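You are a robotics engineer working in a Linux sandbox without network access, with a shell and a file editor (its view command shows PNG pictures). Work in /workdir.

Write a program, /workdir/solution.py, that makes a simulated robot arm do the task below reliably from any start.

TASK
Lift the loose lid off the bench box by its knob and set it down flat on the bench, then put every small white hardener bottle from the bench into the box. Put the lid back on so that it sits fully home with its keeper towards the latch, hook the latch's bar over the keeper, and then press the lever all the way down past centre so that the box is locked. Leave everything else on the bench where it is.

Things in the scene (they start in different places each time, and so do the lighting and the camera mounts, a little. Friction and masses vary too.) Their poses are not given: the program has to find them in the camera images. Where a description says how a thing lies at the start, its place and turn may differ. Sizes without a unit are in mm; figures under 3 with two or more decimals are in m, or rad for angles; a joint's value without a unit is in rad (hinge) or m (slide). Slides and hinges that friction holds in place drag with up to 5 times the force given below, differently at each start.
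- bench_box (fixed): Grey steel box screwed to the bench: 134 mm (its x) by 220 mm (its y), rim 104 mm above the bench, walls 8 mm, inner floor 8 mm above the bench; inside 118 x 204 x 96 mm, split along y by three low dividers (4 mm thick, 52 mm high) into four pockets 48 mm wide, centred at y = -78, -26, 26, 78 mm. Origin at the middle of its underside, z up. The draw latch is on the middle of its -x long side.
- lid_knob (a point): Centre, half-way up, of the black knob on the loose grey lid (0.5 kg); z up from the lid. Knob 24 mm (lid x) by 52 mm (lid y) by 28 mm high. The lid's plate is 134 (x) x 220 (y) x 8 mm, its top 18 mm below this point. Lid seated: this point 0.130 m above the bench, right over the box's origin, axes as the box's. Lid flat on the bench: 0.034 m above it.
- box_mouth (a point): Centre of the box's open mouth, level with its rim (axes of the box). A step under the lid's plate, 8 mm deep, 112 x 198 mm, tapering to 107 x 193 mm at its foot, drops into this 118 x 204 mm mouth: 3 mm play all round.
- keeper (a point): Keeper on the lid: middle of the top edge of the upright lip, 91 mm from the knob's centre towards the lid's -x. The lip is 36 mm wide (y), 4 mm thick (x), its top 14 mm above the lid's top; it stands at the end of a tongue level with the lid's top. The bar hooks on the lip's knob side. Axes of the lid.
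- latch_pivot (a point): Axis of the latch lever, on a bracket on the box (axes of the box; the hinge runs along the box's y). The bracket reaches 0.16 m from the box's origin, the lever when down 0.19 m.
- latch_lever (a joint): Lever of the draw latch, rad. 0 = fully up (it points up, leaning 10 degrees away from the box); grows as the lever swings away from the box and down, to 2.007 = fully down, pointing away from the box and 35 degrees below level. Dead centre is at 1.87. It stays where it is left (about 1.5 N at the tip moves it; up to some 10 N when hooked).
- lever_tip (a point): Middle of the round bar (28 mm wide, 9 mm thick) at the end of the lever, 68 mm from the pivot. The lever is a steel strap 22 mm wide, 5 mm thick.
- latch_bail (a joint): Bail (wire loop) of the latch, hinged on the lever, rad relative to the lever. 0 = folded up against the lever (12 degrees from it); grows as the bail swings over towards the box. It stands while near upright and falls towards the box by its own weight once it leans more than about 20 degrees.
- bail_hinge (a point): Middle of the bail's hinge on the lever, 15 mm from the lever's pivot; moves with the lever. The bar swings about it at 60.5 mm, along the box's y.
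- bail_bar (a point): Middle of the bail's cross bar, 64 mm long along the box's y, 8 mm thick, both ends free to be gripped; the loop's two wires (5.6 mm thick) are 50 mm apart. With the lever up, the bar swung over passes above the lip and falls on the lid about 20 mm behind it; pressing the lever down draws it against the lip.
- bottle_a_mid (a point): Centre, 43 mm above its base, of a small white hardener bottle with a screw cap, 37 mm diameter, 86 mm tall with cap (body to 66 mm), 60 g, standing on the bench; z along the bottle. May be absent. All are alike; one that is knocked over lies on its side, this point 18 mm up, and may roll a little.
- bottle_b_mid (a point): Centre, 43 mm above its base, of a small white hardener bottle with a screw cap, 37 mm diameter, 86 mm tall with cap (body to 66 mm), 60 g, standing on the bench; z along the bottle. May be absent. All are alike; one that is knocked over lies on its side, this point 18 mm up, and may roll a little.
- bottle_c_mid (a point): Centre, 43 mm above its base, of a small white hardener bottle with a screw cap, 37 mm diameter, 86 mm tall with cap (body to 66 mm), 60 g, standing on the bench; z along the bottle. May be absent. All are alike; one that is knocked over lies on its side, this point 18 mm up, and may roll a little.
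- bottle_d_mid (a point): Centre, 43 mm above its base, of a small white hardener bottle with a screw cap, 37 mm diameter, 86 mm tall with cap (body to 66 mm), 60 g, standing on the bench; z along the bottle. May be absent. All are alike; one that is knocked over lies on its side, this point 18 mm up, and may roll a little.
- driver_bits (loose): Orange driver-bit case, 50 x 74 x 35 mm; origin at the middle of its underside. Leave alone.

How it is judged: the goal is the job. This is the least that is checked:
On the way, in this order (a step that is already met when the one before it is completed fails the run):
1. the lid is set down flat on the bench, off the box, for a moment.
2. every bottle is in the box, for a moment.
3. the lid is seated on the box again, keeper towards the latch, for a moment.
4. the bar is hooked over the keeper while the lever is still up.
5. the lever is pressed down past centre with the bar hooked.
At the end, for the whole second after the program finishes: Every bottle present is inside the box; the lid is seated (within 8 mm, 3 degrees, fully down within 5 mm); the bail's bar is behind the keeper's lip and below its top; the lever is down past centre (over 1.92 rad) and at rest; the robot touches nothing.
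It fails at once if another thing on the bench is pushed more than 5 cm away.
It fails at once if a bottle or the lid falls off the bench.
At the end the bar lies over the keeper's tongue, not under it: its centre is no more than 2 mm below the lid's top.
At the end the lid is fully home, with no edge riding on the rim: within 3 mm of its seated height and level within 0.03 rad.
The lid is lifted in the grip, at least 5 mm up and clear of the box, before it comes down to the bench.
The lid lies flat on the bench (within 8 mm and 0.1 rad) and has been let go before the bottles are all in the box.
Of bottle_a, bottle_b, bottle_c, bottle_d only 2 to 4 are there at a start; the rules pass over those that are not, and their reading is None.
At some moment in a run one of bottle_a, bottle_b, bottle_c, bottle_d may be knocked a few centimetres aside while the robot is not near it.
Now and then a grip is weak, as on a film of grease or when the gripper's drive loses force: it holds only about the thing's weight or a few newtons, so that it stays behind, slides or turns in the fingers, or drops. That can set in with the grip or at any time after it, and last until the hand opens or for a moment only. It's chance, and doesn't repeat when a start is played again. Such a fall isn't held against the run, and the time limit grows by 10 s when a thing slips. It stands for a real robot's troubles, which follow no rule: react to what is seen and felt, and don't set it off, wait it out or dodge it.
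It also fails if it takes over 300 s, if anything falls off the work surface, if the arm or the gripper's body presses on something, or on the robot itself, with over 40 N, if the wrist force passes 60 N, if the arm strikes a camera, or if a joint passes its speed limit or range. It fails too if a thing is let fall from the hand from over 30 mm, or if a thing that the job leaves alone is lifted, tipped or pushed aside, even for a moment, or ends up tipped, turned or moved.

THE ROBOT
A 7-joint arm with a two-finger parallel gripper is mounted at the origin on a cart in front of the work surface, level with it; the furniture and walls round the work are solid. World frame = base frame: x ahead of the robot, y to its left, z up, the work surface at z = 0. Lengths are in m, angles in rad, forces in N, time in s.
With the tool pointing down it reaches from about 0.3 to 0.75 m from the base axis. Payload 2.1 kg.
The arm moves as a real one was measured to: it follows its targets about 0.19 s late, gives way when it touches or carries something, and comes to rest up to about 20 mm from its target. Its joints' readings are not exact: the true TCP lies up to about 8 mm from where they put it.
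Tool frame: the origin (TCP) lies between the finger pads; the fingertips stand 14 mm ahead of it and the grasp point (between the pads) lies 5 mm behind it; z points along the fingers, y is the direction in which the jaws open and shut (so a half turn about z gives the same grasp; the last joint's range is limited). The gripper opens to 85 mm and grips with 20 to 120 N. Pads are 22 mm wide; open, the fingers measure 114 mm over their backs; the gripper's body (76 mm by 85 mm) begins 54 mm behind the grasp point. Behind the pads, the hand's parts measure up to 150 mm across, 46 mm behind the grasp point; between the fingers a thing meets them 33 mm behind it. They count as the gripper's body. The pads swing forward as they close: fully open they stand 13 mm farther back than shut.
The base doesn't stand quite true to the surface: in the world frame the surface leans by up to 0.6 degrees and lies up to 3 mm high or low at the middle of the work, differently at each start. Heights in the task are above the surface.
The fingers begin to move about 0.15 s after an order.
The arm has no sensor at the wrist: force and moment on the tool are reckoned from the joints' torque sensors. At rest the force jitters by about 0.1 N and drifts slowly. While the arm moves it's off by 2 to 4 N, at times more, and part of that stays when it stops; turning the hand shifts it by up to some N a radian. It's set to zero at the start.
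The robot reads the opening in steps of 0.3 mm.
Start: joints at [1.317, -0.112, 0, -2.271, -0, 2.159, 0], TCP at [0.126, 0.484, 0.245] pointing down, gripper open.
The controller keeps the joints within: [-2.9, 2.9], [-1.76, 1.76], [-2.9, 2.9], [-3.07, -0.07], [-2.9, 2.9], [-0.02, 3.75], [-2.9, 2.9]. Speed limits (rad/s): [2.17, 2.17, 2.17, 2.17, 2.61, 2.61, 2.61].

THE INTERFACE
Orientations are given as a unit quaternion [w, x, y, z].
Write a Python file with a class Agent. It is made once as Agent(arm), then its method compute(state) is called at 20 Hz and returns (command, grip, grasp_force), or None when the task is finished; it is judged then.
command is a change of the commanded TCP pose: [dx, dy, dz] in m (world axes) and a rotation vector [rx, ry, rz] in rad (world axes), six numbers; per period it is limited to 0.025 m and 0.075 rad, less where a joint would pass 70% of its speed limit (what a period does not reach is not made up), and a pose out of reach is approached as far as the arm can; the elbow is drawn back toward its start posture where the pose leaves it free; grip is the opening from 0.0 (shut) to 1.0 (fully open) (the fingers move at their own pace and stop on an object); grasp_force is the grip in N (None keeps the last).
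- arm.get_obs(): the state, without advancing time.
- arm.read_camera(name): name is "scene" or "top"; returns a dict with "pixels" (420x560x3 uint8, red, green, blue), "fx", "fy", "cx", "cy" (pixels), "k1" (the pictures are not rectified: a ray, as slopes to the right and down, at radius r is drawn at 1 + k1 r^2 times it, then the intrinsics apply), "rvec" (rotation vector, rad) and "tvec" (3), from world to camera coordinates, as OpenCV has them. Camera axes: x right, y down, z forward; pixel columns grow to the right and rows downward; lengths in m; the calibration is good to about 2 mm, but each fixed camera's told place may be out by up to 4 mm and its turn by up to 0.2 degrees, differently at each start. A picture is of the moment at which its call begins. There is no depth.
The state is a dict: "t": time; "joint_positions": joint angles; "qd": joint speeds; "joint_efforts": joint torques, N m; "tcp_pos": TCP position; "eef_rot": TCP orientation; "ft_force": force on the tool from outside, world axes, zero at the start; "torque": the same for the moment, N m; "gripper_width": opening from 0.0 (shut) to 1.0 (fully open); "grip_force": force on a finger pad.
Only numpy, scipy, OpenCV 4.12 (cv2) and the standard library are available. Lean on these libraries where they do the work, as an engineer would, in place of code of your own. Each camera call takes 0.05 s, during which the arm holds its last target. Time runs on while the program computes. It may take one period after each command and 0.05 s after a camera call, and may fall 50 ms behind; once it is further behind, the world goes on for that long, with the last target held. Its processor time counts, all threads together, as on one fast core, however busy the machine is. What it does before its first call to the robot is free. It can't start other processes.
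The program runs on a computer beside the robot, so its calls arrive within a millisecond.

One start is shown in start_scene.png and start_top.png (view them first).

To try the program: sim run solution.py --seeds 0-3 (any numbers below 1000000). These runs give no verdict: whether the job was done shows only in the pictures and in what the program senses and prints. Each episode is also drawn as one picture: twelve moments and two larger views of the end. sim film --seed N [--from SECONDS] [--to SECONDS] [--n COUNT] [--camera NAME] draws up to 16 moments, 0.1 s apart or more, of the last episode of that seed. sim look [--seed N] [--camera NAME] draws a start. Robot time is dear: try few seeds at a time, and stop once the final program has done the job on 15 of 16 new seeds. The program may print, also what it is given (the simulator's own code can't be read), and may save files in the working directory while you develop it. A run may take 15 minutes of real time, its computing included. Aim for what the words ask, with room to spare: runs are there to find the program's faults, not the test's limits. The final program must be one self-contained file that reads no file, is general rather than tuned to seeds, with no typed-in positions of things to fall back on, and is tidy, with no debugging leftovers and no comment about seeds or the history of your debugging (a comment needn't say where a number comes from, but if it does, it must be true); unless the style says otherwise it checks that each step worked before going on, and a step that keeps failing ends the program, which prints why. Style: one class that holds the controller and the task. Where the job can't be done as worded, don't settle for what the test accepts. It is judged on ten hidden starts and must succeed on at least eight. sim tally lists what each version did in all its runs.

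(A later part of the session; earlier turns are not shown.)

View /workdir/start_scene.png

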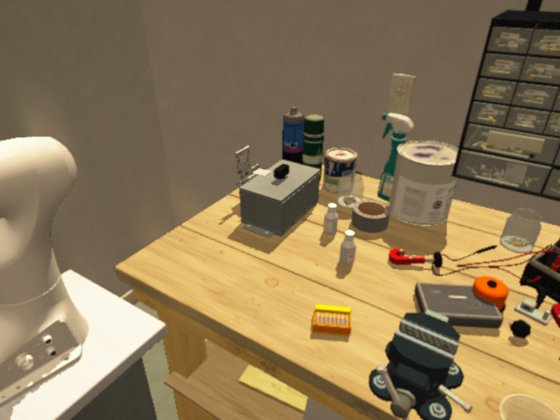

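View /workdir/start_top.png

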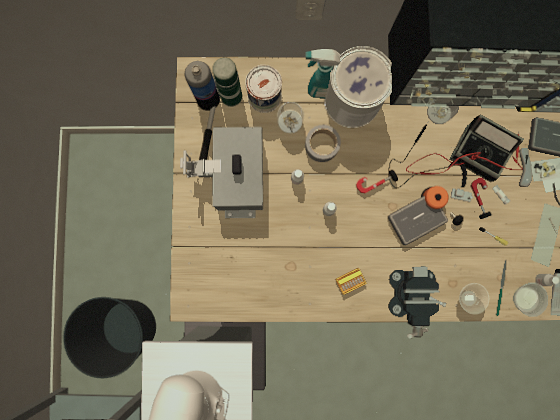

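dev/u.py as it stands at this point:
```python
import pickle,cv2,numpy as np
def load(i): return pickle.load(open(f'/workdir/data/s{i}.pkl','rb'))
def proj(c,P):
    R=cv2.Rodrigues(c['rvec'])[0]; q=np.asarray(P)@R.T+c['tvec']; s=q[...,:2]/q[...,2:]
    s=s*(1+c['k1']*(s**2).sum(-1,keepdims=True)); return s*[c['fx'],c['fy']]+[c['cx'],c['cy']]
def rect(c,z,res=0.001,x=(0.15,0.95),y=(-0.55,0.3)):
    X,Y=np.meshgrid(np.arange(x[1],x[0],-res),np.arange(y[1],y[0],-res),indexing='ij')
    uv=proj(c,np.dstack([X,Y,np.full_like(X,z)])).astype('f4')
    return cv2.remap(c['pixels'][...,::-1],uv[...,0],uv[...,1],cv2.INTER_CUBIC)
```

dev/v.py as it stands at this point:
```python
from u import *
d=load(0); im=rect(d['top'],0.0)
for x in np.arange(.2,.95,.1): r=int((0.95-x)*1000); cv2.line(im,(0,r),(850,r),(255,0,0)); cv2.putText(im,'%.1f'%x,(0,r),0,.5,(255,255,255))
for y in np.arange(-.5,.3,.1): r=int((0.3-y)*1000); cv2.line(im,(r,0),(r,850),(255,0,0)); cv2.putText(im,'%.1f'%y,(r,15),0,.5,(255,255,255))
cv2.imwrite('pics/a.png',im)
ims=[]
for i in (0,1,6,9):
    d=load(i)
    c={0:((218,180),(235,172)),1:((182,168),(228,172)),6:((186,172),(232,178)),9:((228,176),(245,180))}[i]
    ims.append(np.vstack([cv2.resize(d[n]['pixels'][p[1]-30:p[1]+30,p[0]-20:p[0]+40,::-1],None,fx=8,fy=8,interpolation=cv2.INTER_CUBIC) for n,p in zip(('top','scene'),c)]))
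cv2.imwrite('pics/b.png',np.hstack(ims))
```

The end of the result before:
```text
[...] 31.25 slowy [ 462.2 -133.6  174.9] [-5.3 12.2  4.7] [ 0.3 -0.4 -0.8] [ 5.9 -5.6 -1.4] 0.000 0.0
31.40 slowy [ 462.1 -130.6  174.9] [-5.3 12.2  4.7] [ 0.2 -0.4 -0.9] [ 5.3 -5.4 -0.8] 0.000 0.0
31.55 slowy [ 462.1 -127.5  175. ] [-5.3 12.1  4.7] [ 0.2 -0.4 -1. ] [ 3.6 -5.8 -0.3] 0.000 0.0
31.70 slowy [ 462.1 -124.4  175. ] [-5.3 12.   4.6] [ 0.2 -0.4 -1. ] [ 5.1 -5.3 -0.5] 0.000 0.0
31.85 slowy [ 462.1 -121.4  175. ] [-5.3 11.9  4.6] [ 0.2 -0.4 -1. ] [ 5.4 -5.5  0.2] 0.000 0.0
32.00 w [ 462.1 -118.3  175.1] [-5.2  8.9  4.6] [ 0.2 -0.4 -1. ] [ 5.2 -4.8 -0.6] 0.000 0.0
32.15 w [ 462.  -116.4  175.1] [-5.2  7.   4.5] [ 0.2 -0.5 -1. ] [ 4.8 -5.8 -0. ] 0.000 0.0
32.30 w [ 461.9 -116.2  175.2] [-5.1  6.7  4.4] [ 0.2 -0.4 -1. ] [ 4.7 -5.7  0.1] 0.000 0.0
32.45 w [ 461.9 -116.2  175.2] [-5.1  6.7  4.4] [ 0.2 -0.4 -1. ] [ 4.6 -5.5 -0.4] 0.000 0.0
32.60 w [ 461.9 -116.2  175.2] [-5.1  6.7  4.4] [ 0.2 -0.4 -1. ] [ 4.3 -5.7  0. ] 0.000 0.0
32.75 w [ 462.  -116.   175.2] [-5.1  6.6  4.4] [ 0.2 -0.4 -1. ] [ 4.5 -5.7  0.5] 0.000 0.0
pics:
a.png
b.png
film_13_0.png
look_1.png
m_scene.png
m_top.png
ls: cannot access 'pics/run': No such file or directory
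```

```bash
cd /workdir; cat > dev/v.py <<'E'
from u import *
L,im=pickle.load(open('data/probe.pkl','rb'))
cv2.imwrite('pics/a.png',np.vstack([np.hstack([im[k][n]['pixels'][...,::-1] for k in (0,1,2,4)]) for n in('top','scene')]))
E
python3 dev/v.py
```

View /workdir/pics/a.png

View /workdir/pics/film_13_0.png

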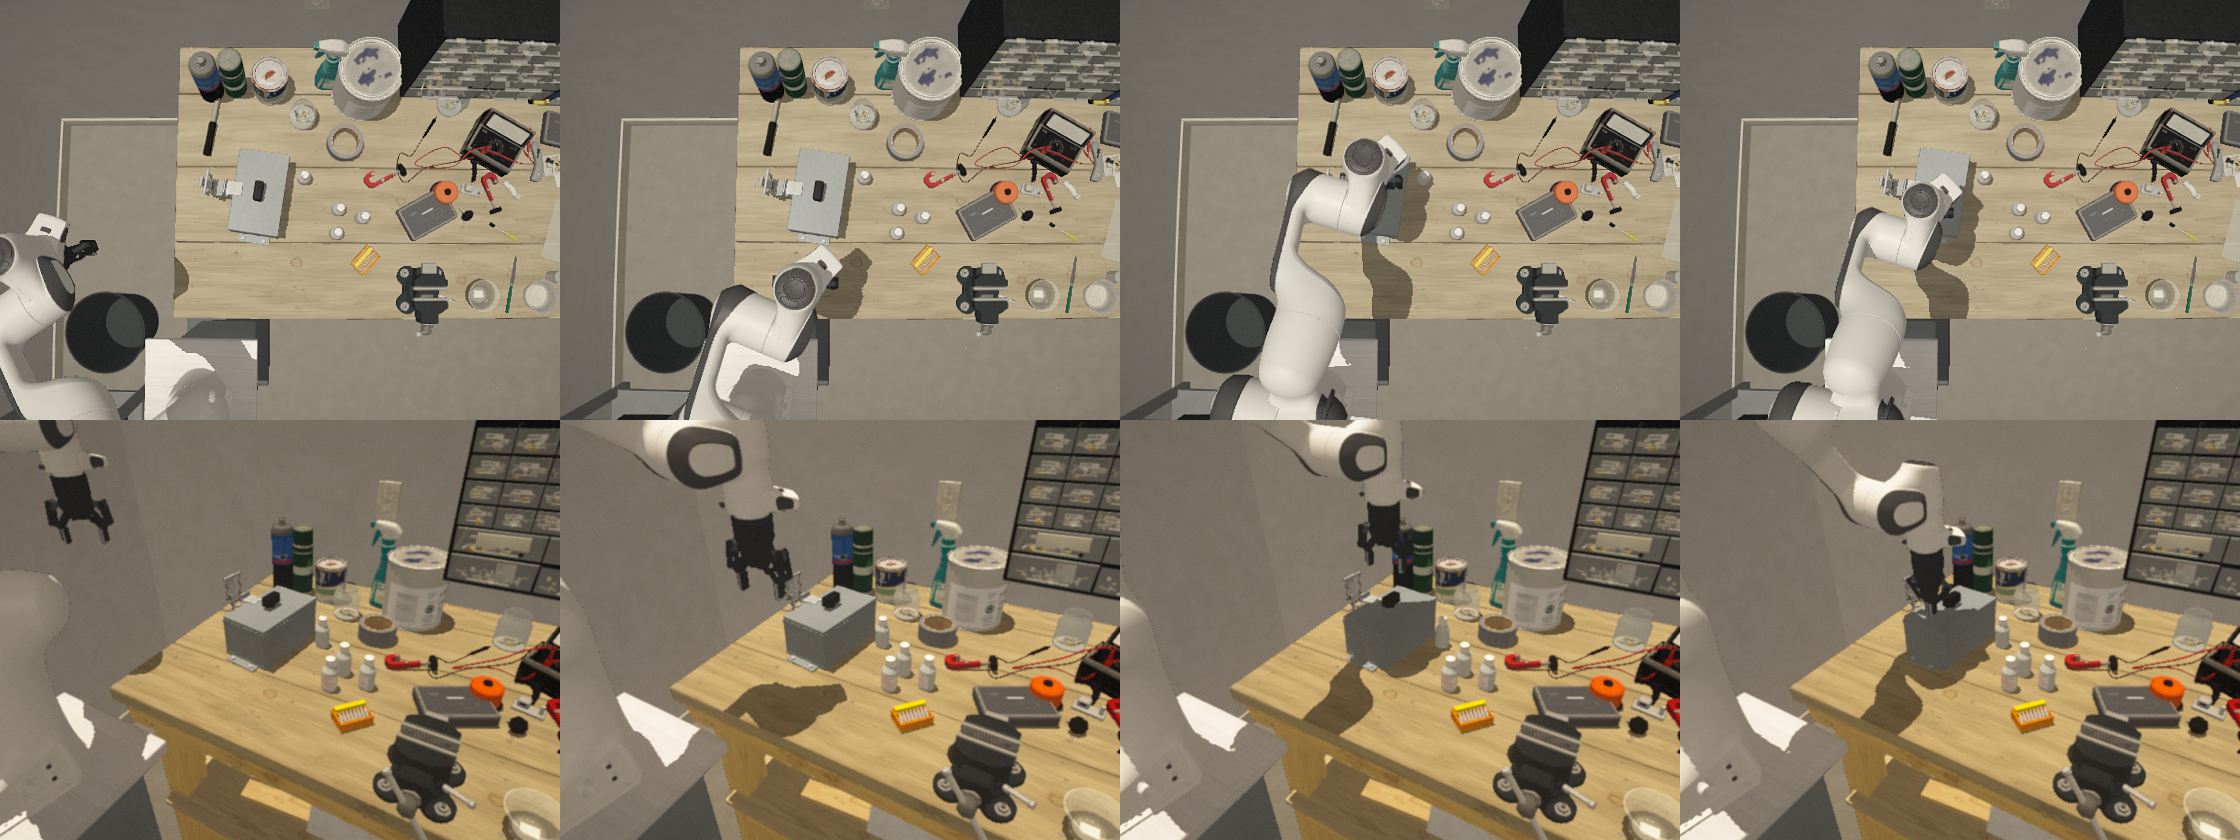

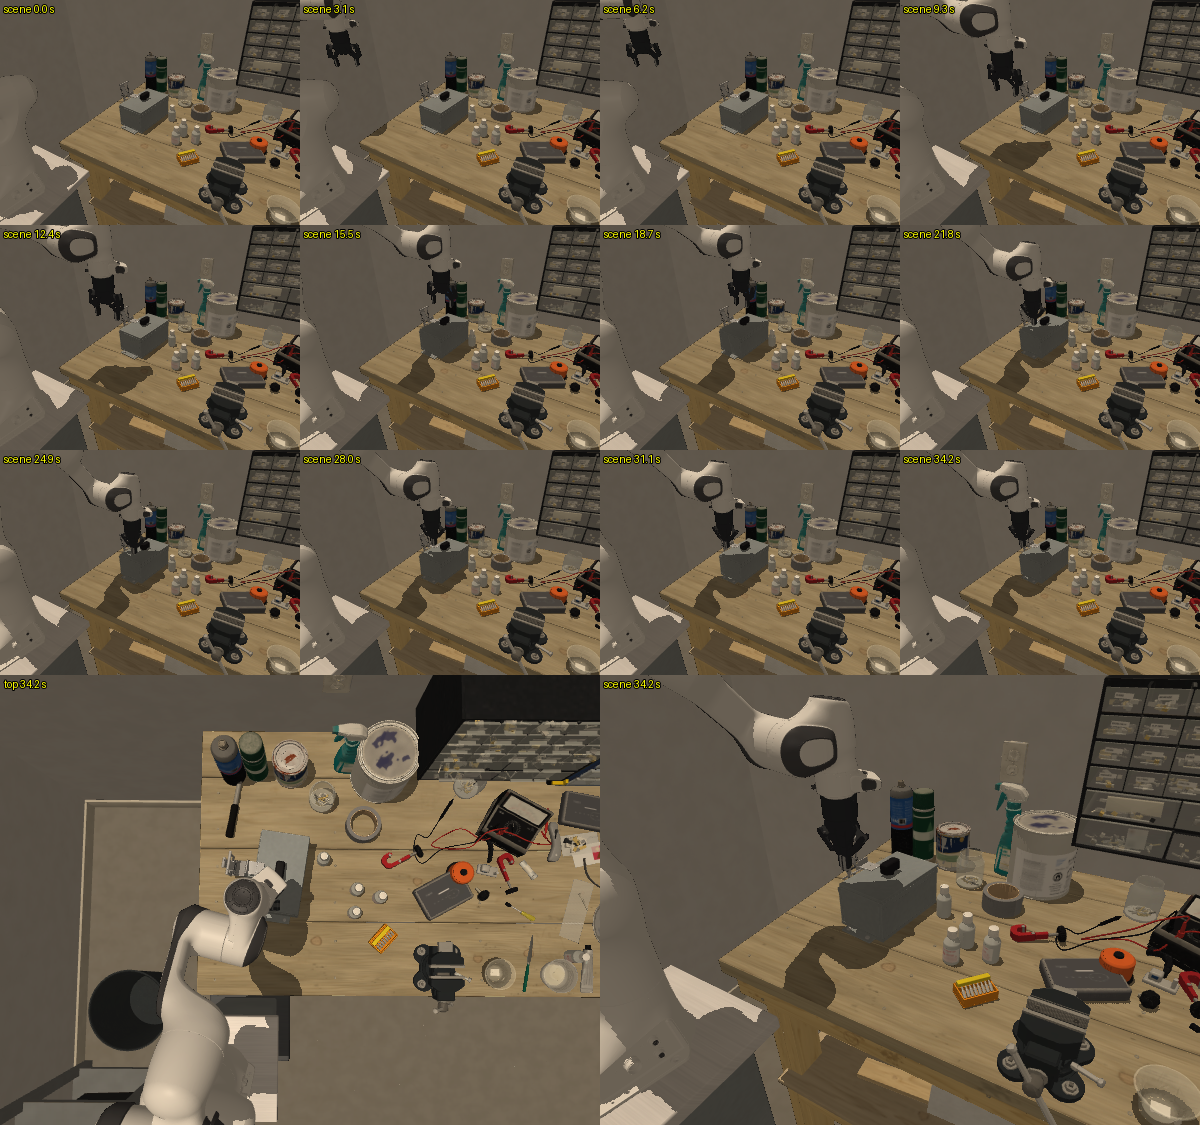

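```bash
cd /workdir; cat > dev/v.py <<'E'
from u import *
ims=[]
for i in (1,2,6,8,9,11):
    d=load(i); r=[]
    for n,(x0,y0,x1,y1) in dict(top=(150,70,430,330),scene=(150,90,430,350)).items():
        p=cv2.GaussianBlur(d[n]['pixels'].astype('f4'),(0,0),.6)[y0:y1,x0:x1]+8
        w=np.log(p[...,0]/p[...,2]); m=np.median(w)
        r.append(cv2.applyColorMap(np.clip((w-m+.6)*255,0,255).astype('u1'),cv2.COLORMAP_JET)); print(i,n,m)
    ims.append(np.vstack(r))
cv2.imwrite('pics/a.png',cv2.resize(np.hstack(ims),None,fx=1.2,fy=1.2))
ims=[]
for i in (0,9,11):
    d=load(i); 
    ims.append(np.vstack([cv2.resize(d[n]['pixels'][p[1]:p[1]+90,p[0]:p[0]+100,::-1],None,fx=6,fy=6,interpolation=cv2.INTER_NEAREST) for n,p in (('top',(285,160)),('scene',(300,190)))]))
cv2.imwrite('pics/b.png',np.hstack(ims))
E
python3 dev/v.py
```

View /workdir/pics/a.png

View /workdir/pics/b.png

```text
1 top 0.3442933
1 scene 0.43840766
2 top 0.29225093
2 scene 0.2730504
6 top 0.2637909
6 scene 0.22725862
8 top 0.34439752
8 scene 0.408191
9 top 0.28173393
9 scene 0.24034977
11 top 0.28467762
11 scene 0.28072113
```

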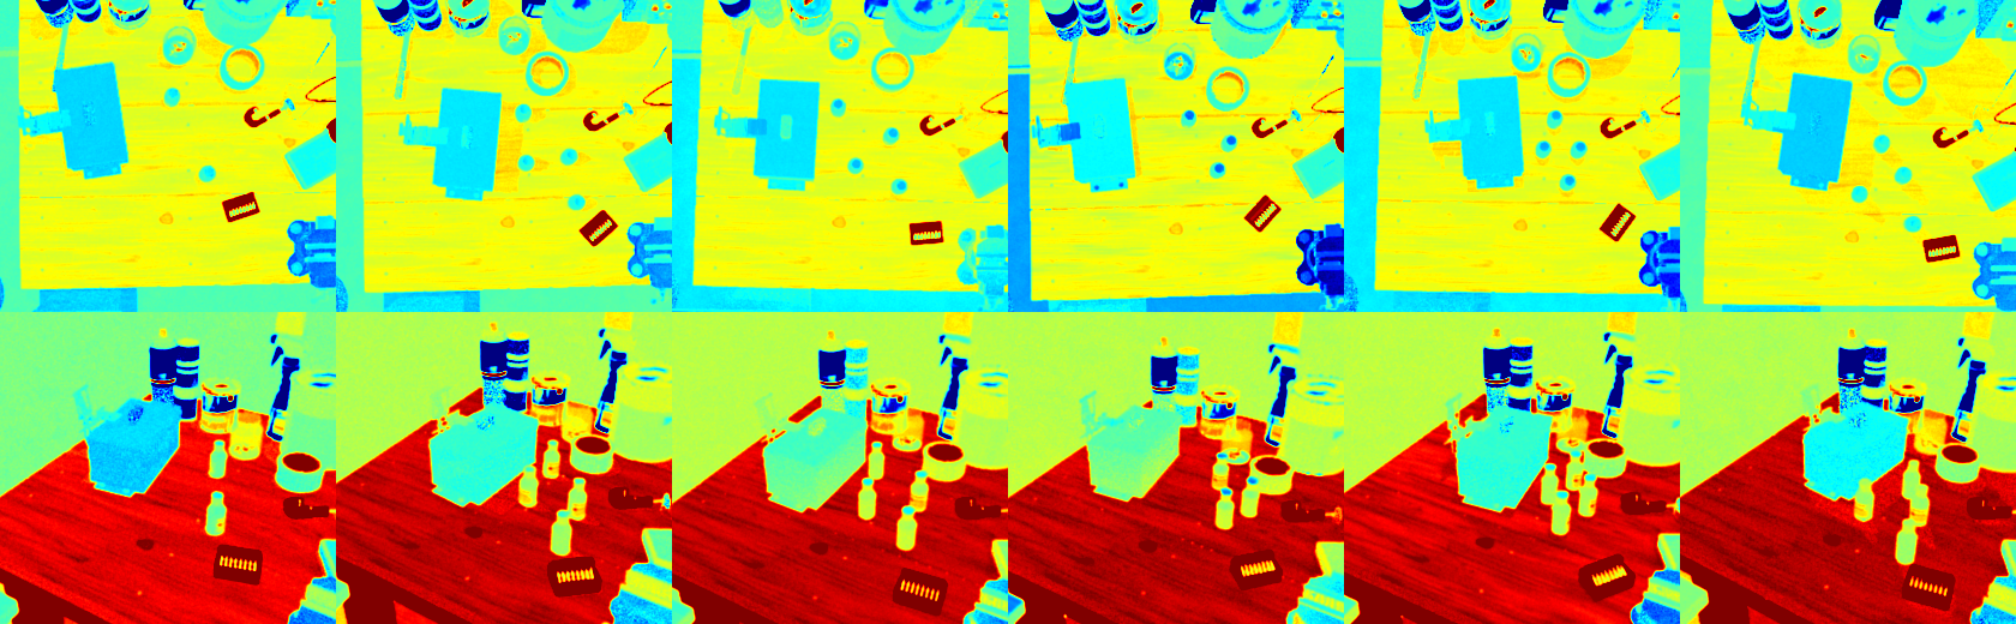

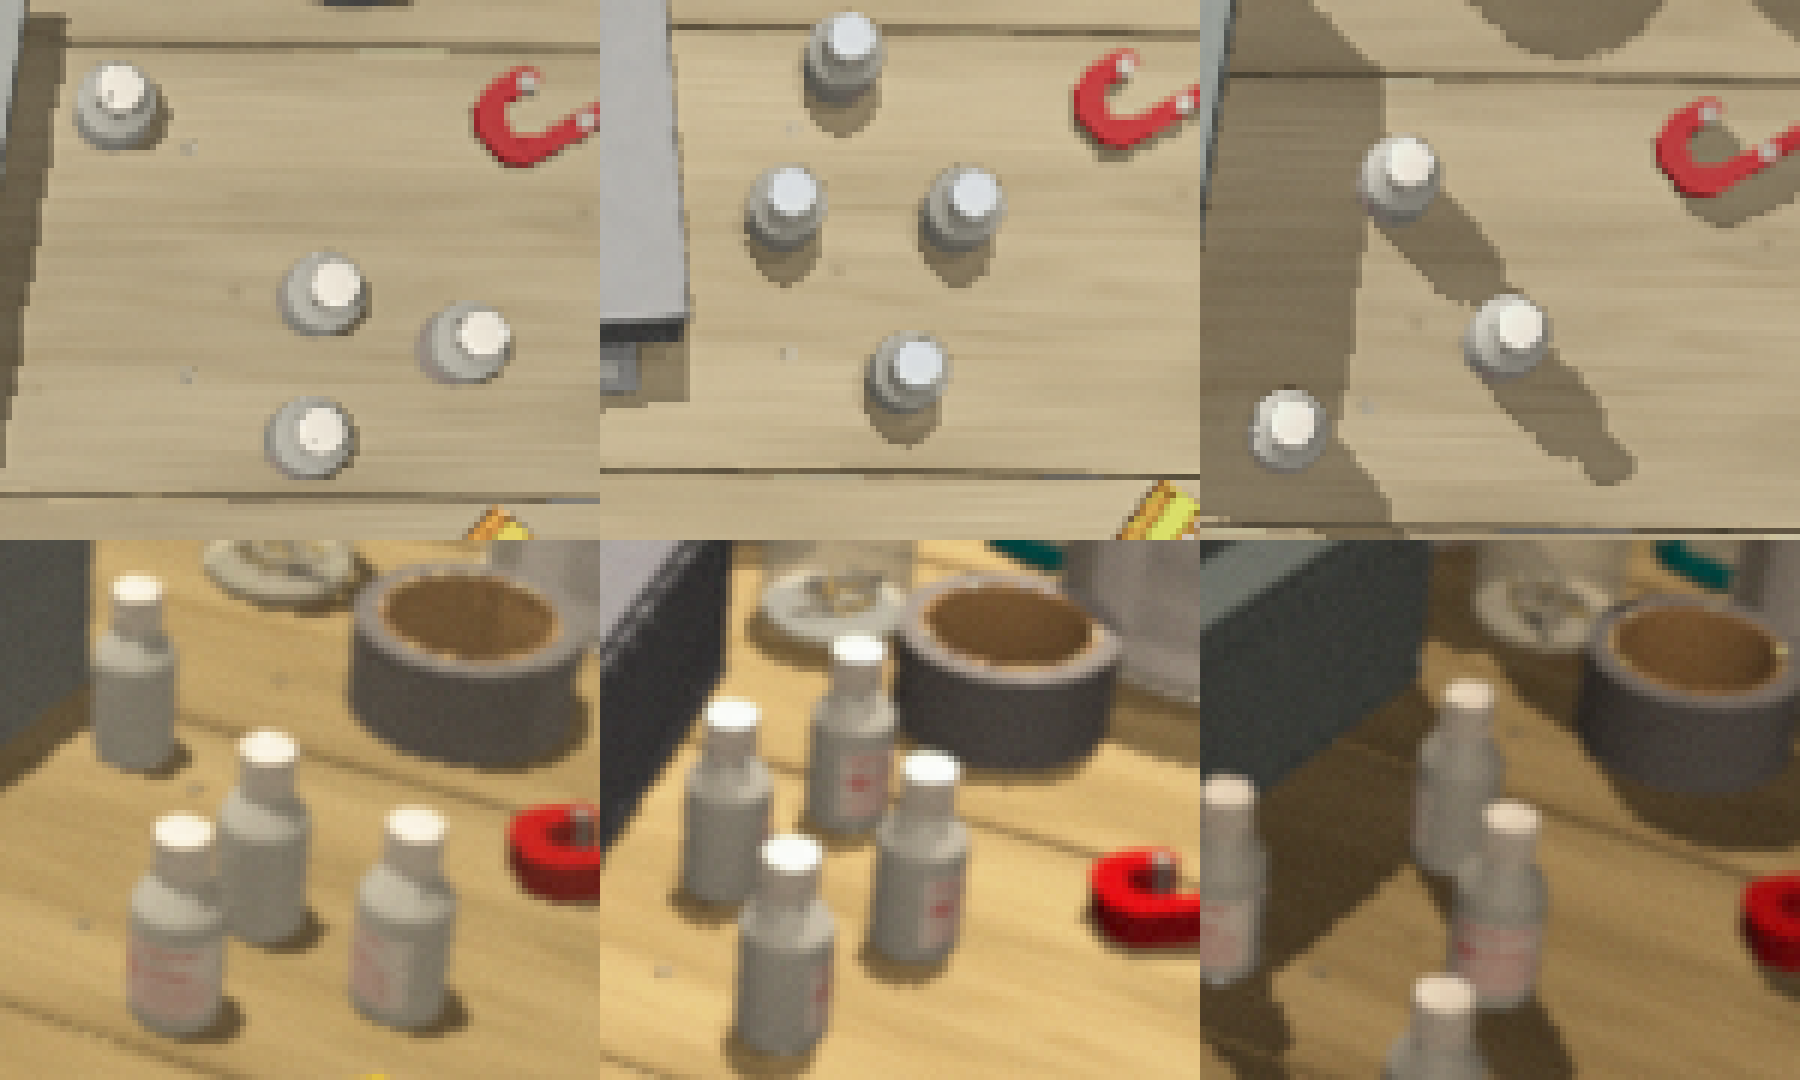

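```bash
cd /workdir; cat > dev/per.py <<'E'
import cv2, numpy as np
from scipy import ndimage
from scipy.optimize import differential_evolution
from scipy.spatial.transform import Rotation as Rot
LID_TOP=-0.018; SEATED=0.130
class P:
    def take(self, raw):
        view=dict(raw); view['R']=Rot.from_rotvec(raw['rvec']).as_matrix()
        rgb=cv2.GaussianBlur(raw['pixels'].astype(np.float32),(0,0),0.6)
        view['rgb']=rgb; view['warmth']=np.log((rgb[...,0]+8)/(rgb[...,2]+8)); view['light']=rgb.mean(2)
        return view
    @staticmethod
    def project(view, pts):
        q=pts@view['R'].T+view['tvec']; s=q[...,:2]/q[...,2:]
        s=s*(1+view['k1']*(s*s).sum(-1,keepdims=True))
        return s*[view['fx'],view['fy']]+[view['cx'],view['cy']]
    def sample(self, view, layer, pts):
        uv=self.project(view,pts).astype(np.float32)
        out=cv2.remap(view[layer],uv.reshape(-1,uv.shape[-2],2),None,cv2.INTER_LINEAR,borderMode=cv2.BORDER_REPLICATE)
        return out.reshape(uv.shape[:-1]+view[layer].shape[2:])
    @staticmethod
    def backproject(view, uv, z):
        K=np.array([[view['fx'],0,view['cx']],[0,view['fy'],view['cy']],[0,0,1]])
        s=cv2.undistortPoints(np.array([[uv]],float),K,np.array([view['k1'],0,0,0]))[0,0]
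        ray=view['R'].T@np.r_[s,1]; eye=-view['R'].T@view['tvec']
        return eye+ray*((np.asarray(z)-eye[2])/ray[2])[...,None]
    @staticmethod
    def outline(x0,x1,y0,y1,z,step=0.008):
        pts,nrm=[],[]
        for x,n in ((x0,-1),(x1,1)):
            for y in np.arange(y0+step/2,y1,step): pts.append((x,y,z)); nrm.append((n,0,0))
        for y,n in ((y0,-1),(y1,1)):
            for x in np.arange(x0+step/2,x1,step): pts.append((x,y,z)); nrm.append((0,n,0))
        return np.array(pts),np.array(nrm,float)
    def edge_score(self, view, pos, R, edge, w=0.002):
        pts,nrm=edge
        def col(d): return self.sample(view,'rgb',pos[:,None]+(pts+d*nrm)@R.transpose(0,2,1))
        out,ins,deep=col(w),col(-w),col(-2.5*w)
        f=lambda a,b:np.tanh(np.linalg.norm(a-b,axis=-1)/40)
        return (f(out,deep)-f(ins,deep)).mean(1)
    @staticmethod
    def search(score,lo,hi,it=40,pop=15):
        r=differential_evolution(lambda x:-score(x.T),list(zip(lo,hi)),vectorized=True,updating='deferred',maxiter=it,popsize=pop,tol=0,polish=False,rng=0)
        return r.x,-r.fun
    def knobs(self,top):
        light=top['light']; around=cv2.medianBlur(light.astype(np.uint8),31)
        dark=cv2.morphologyEx((light<0.6*around).astype(np.uint8),cv2.MORPH_OPEN,np.ones((5,5),np.uint8))
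        for c in cv2.findContours(dark,cv2.RETR_EXTERNAL,cv2.CHAIN_APPROX_NONE)[0]:
            uv,size,_=cv2.minAreaRect(c)
            if 5<min(size)<20 and 11<max(size)<32:
                yield uv,size
E
cat > dev/t1.py <<'E'
from u import *; from per import *; import time
np.set_printoptions(precision=4,suppress=True,linewidth=200)
p=P(); ims=[]
for i in range(12):
    d=load(i); top=p.take(d['top']); sc=p.take(d['scene']); t=time.time()
    w=np.clip(top['warmth'],0,.63); th=cv2.threshold((w*400).astype('u1'),0,255,cv2.THRESH_OTSU)[0]/400; wood=np.median(w[w>th])
    top['grey']=(top['warmth']<wood-.13).astype('f4')
    e=p.outline(-.067,.067,-.11,.11,LID_TOP); keep=~((e[0][:,0]<-.06)&(abs(e[0][:,1])<.03)); e=(e[0][keep],e[1][keep])
    res=[]
    for uv,size in p.knobs(top):
        k=p.backproject(top,uv,.144)
        a=np.linspace(0,6.28,24); g=p.sample(top,'grey',k+.05*np.c_[np.cos(a),np.sin(a),0*a]).mean()
        if g<.8 or not .25<np.hypot(*k[:2])<.8: continue
        f=lambda X,v=top,w=.002:p.edge_score(v,np.c_[X[:,:2],np.full(len(X),.13)],Rot.from_euler('z',X[:,2]).as_matrix(),e,w)
        x,s=p.search(lambda X:f(X,top,.005),[k[0]-.006,k[1]-.006,-np.pi],[k[0]+.006,k[1]+.006,0],15)
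        x,s=p.search(f,x-[.004,.004,.05],x+[.004,.004,.05],25)
        x2,s2=p.search(lambda X:f(X,sc),x-[.02,.02,.05],x+[.02,.02,.05],35)
        res.append((s,x)); print(i,'%.2f'%wood,np.round(size,1),g,x,'%.2f %.2f'%(s,s2),(x2-x)*1e3,time.time()-t)
    s,x=max(res,key=lambda r:r[0])
    im=cv2.resize(d['top']['pixels'][...,::-1],None,fx=4,fy=4,interpolation=cv2.INTER_NEAREST)
    uv=p.project(top,Rot.from_euler('z',x[2]).apply(e[0])+[x[0],x[1],.13])*4+1.5
    for q in uv: cv2.circle(im,tuple(np.round(q).astype(int)),1,(0,0,255),-1)
    c=uv.mean(0).astype(int); ims.append(im[c[1]-220:c[1]+220,c[0]-160:c[0]+160])
cv2.imwrite('pics/a.png',np.vstack([np.hstack(ims[:6]),np.hstack(ims[6:])]))
E
python3 dev/t1.py
```

View /workdir/pics/a.png

```text
0 0.29 [11.2 19.8] 1.0 [ 0.5622 -0.1628 -1.712 ] 0.58 0.47 [  1.956    1.2431 -11.1614] 0.21599507331848145
1 0.35 [24.9 10.4] 1.0 [ 0.2633  0.139  -2.0467] 0.15 0.09 [-19.7488  19.958  -49.702 ] 0.18859052658081055
1 0.35 [20.8 10. ] 1.0 [ 0.606  -0.1015 -1.4378] 0.52 0.39 [ 1.7757 -1.5153 -0.9404] 0.3498115539550781
2 0.30 [19. 10.] 1.0 [ 0.5674 -0.1796 -1.6953] 0.60 0.46 [-7.7624  2.1643  5.3807] 0.11722540855407715
3 0.28 [20.  9.] 1.0 [ 0.5913 -0.1886 -1.5435] 0.49 0.47 [-5.3349  3.3714  4.943 ] 0.11194992065429688
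4 0.29 [19. 10.] 1.0 [ 0.6026 -0.1448 -1.7012] 0.52 0.44 [4.0297 2.8585 7.0405] 0.11670136451721191
5 0.33 [19.  9.] 1.0 [ 0.6571 -0.1251 -1.646 ] 0.51 0.44 [ 0.9919  1.3933 15.6858] 0.11916089057922363
6 0.27 [24.3 12. ] 1.0 [ 0.2533  0.1204 -1.5597] 0.19 0.06 [-16.4776  13.2979  25.1572] 0.11956596374511719
6 0.27 [19.  9.] 1.0 [ 0.5834 -0.146  -1.6152] 0.51 0.47 [6.3285 6.6386 2.6696] 0.23325657844543457
7 0.30 [ 9. 12.] 1.0 [ 0.2715  0.2084 -0.8743] 0.15 0.06 [-16.0631  15.8808  49.9272] 0.11495709419250488
7 0.30 [19. 10.] 1.0 [ 0.625  -0.1568 -1.6494] 0.49 0.44 [-1.247  -0.1282 -4.9127] 0.21761727333068848
8 0.32 [19. 10.] 1.0 [ 0.6014 -0.0997 -1.4948] 0.52 0.42 [ 3.6387  2.3658 16.1788] 0.11389660835266113
9 0.29 [20.  9.] 1.0 [ 0.6027 -0.193  -1.4787] 0.46 0.44 [ -5.0015   2.2737 -12.0886] 0.11398506164550781
10 0.32 [18.  9.] 1.0 [ 0.6303 -0.1552 -1.6854] 0.48 0.42 [ 5.0041  5.3694 -7.123 ] 0.11501812934875488
11 0.30 [19. 10.] 1.0 [ 0.6138 -0.1818 -1.7167] 0.54 0.40 [-4.5083 -0.1964  0.2545] 0.1710186004638672
```

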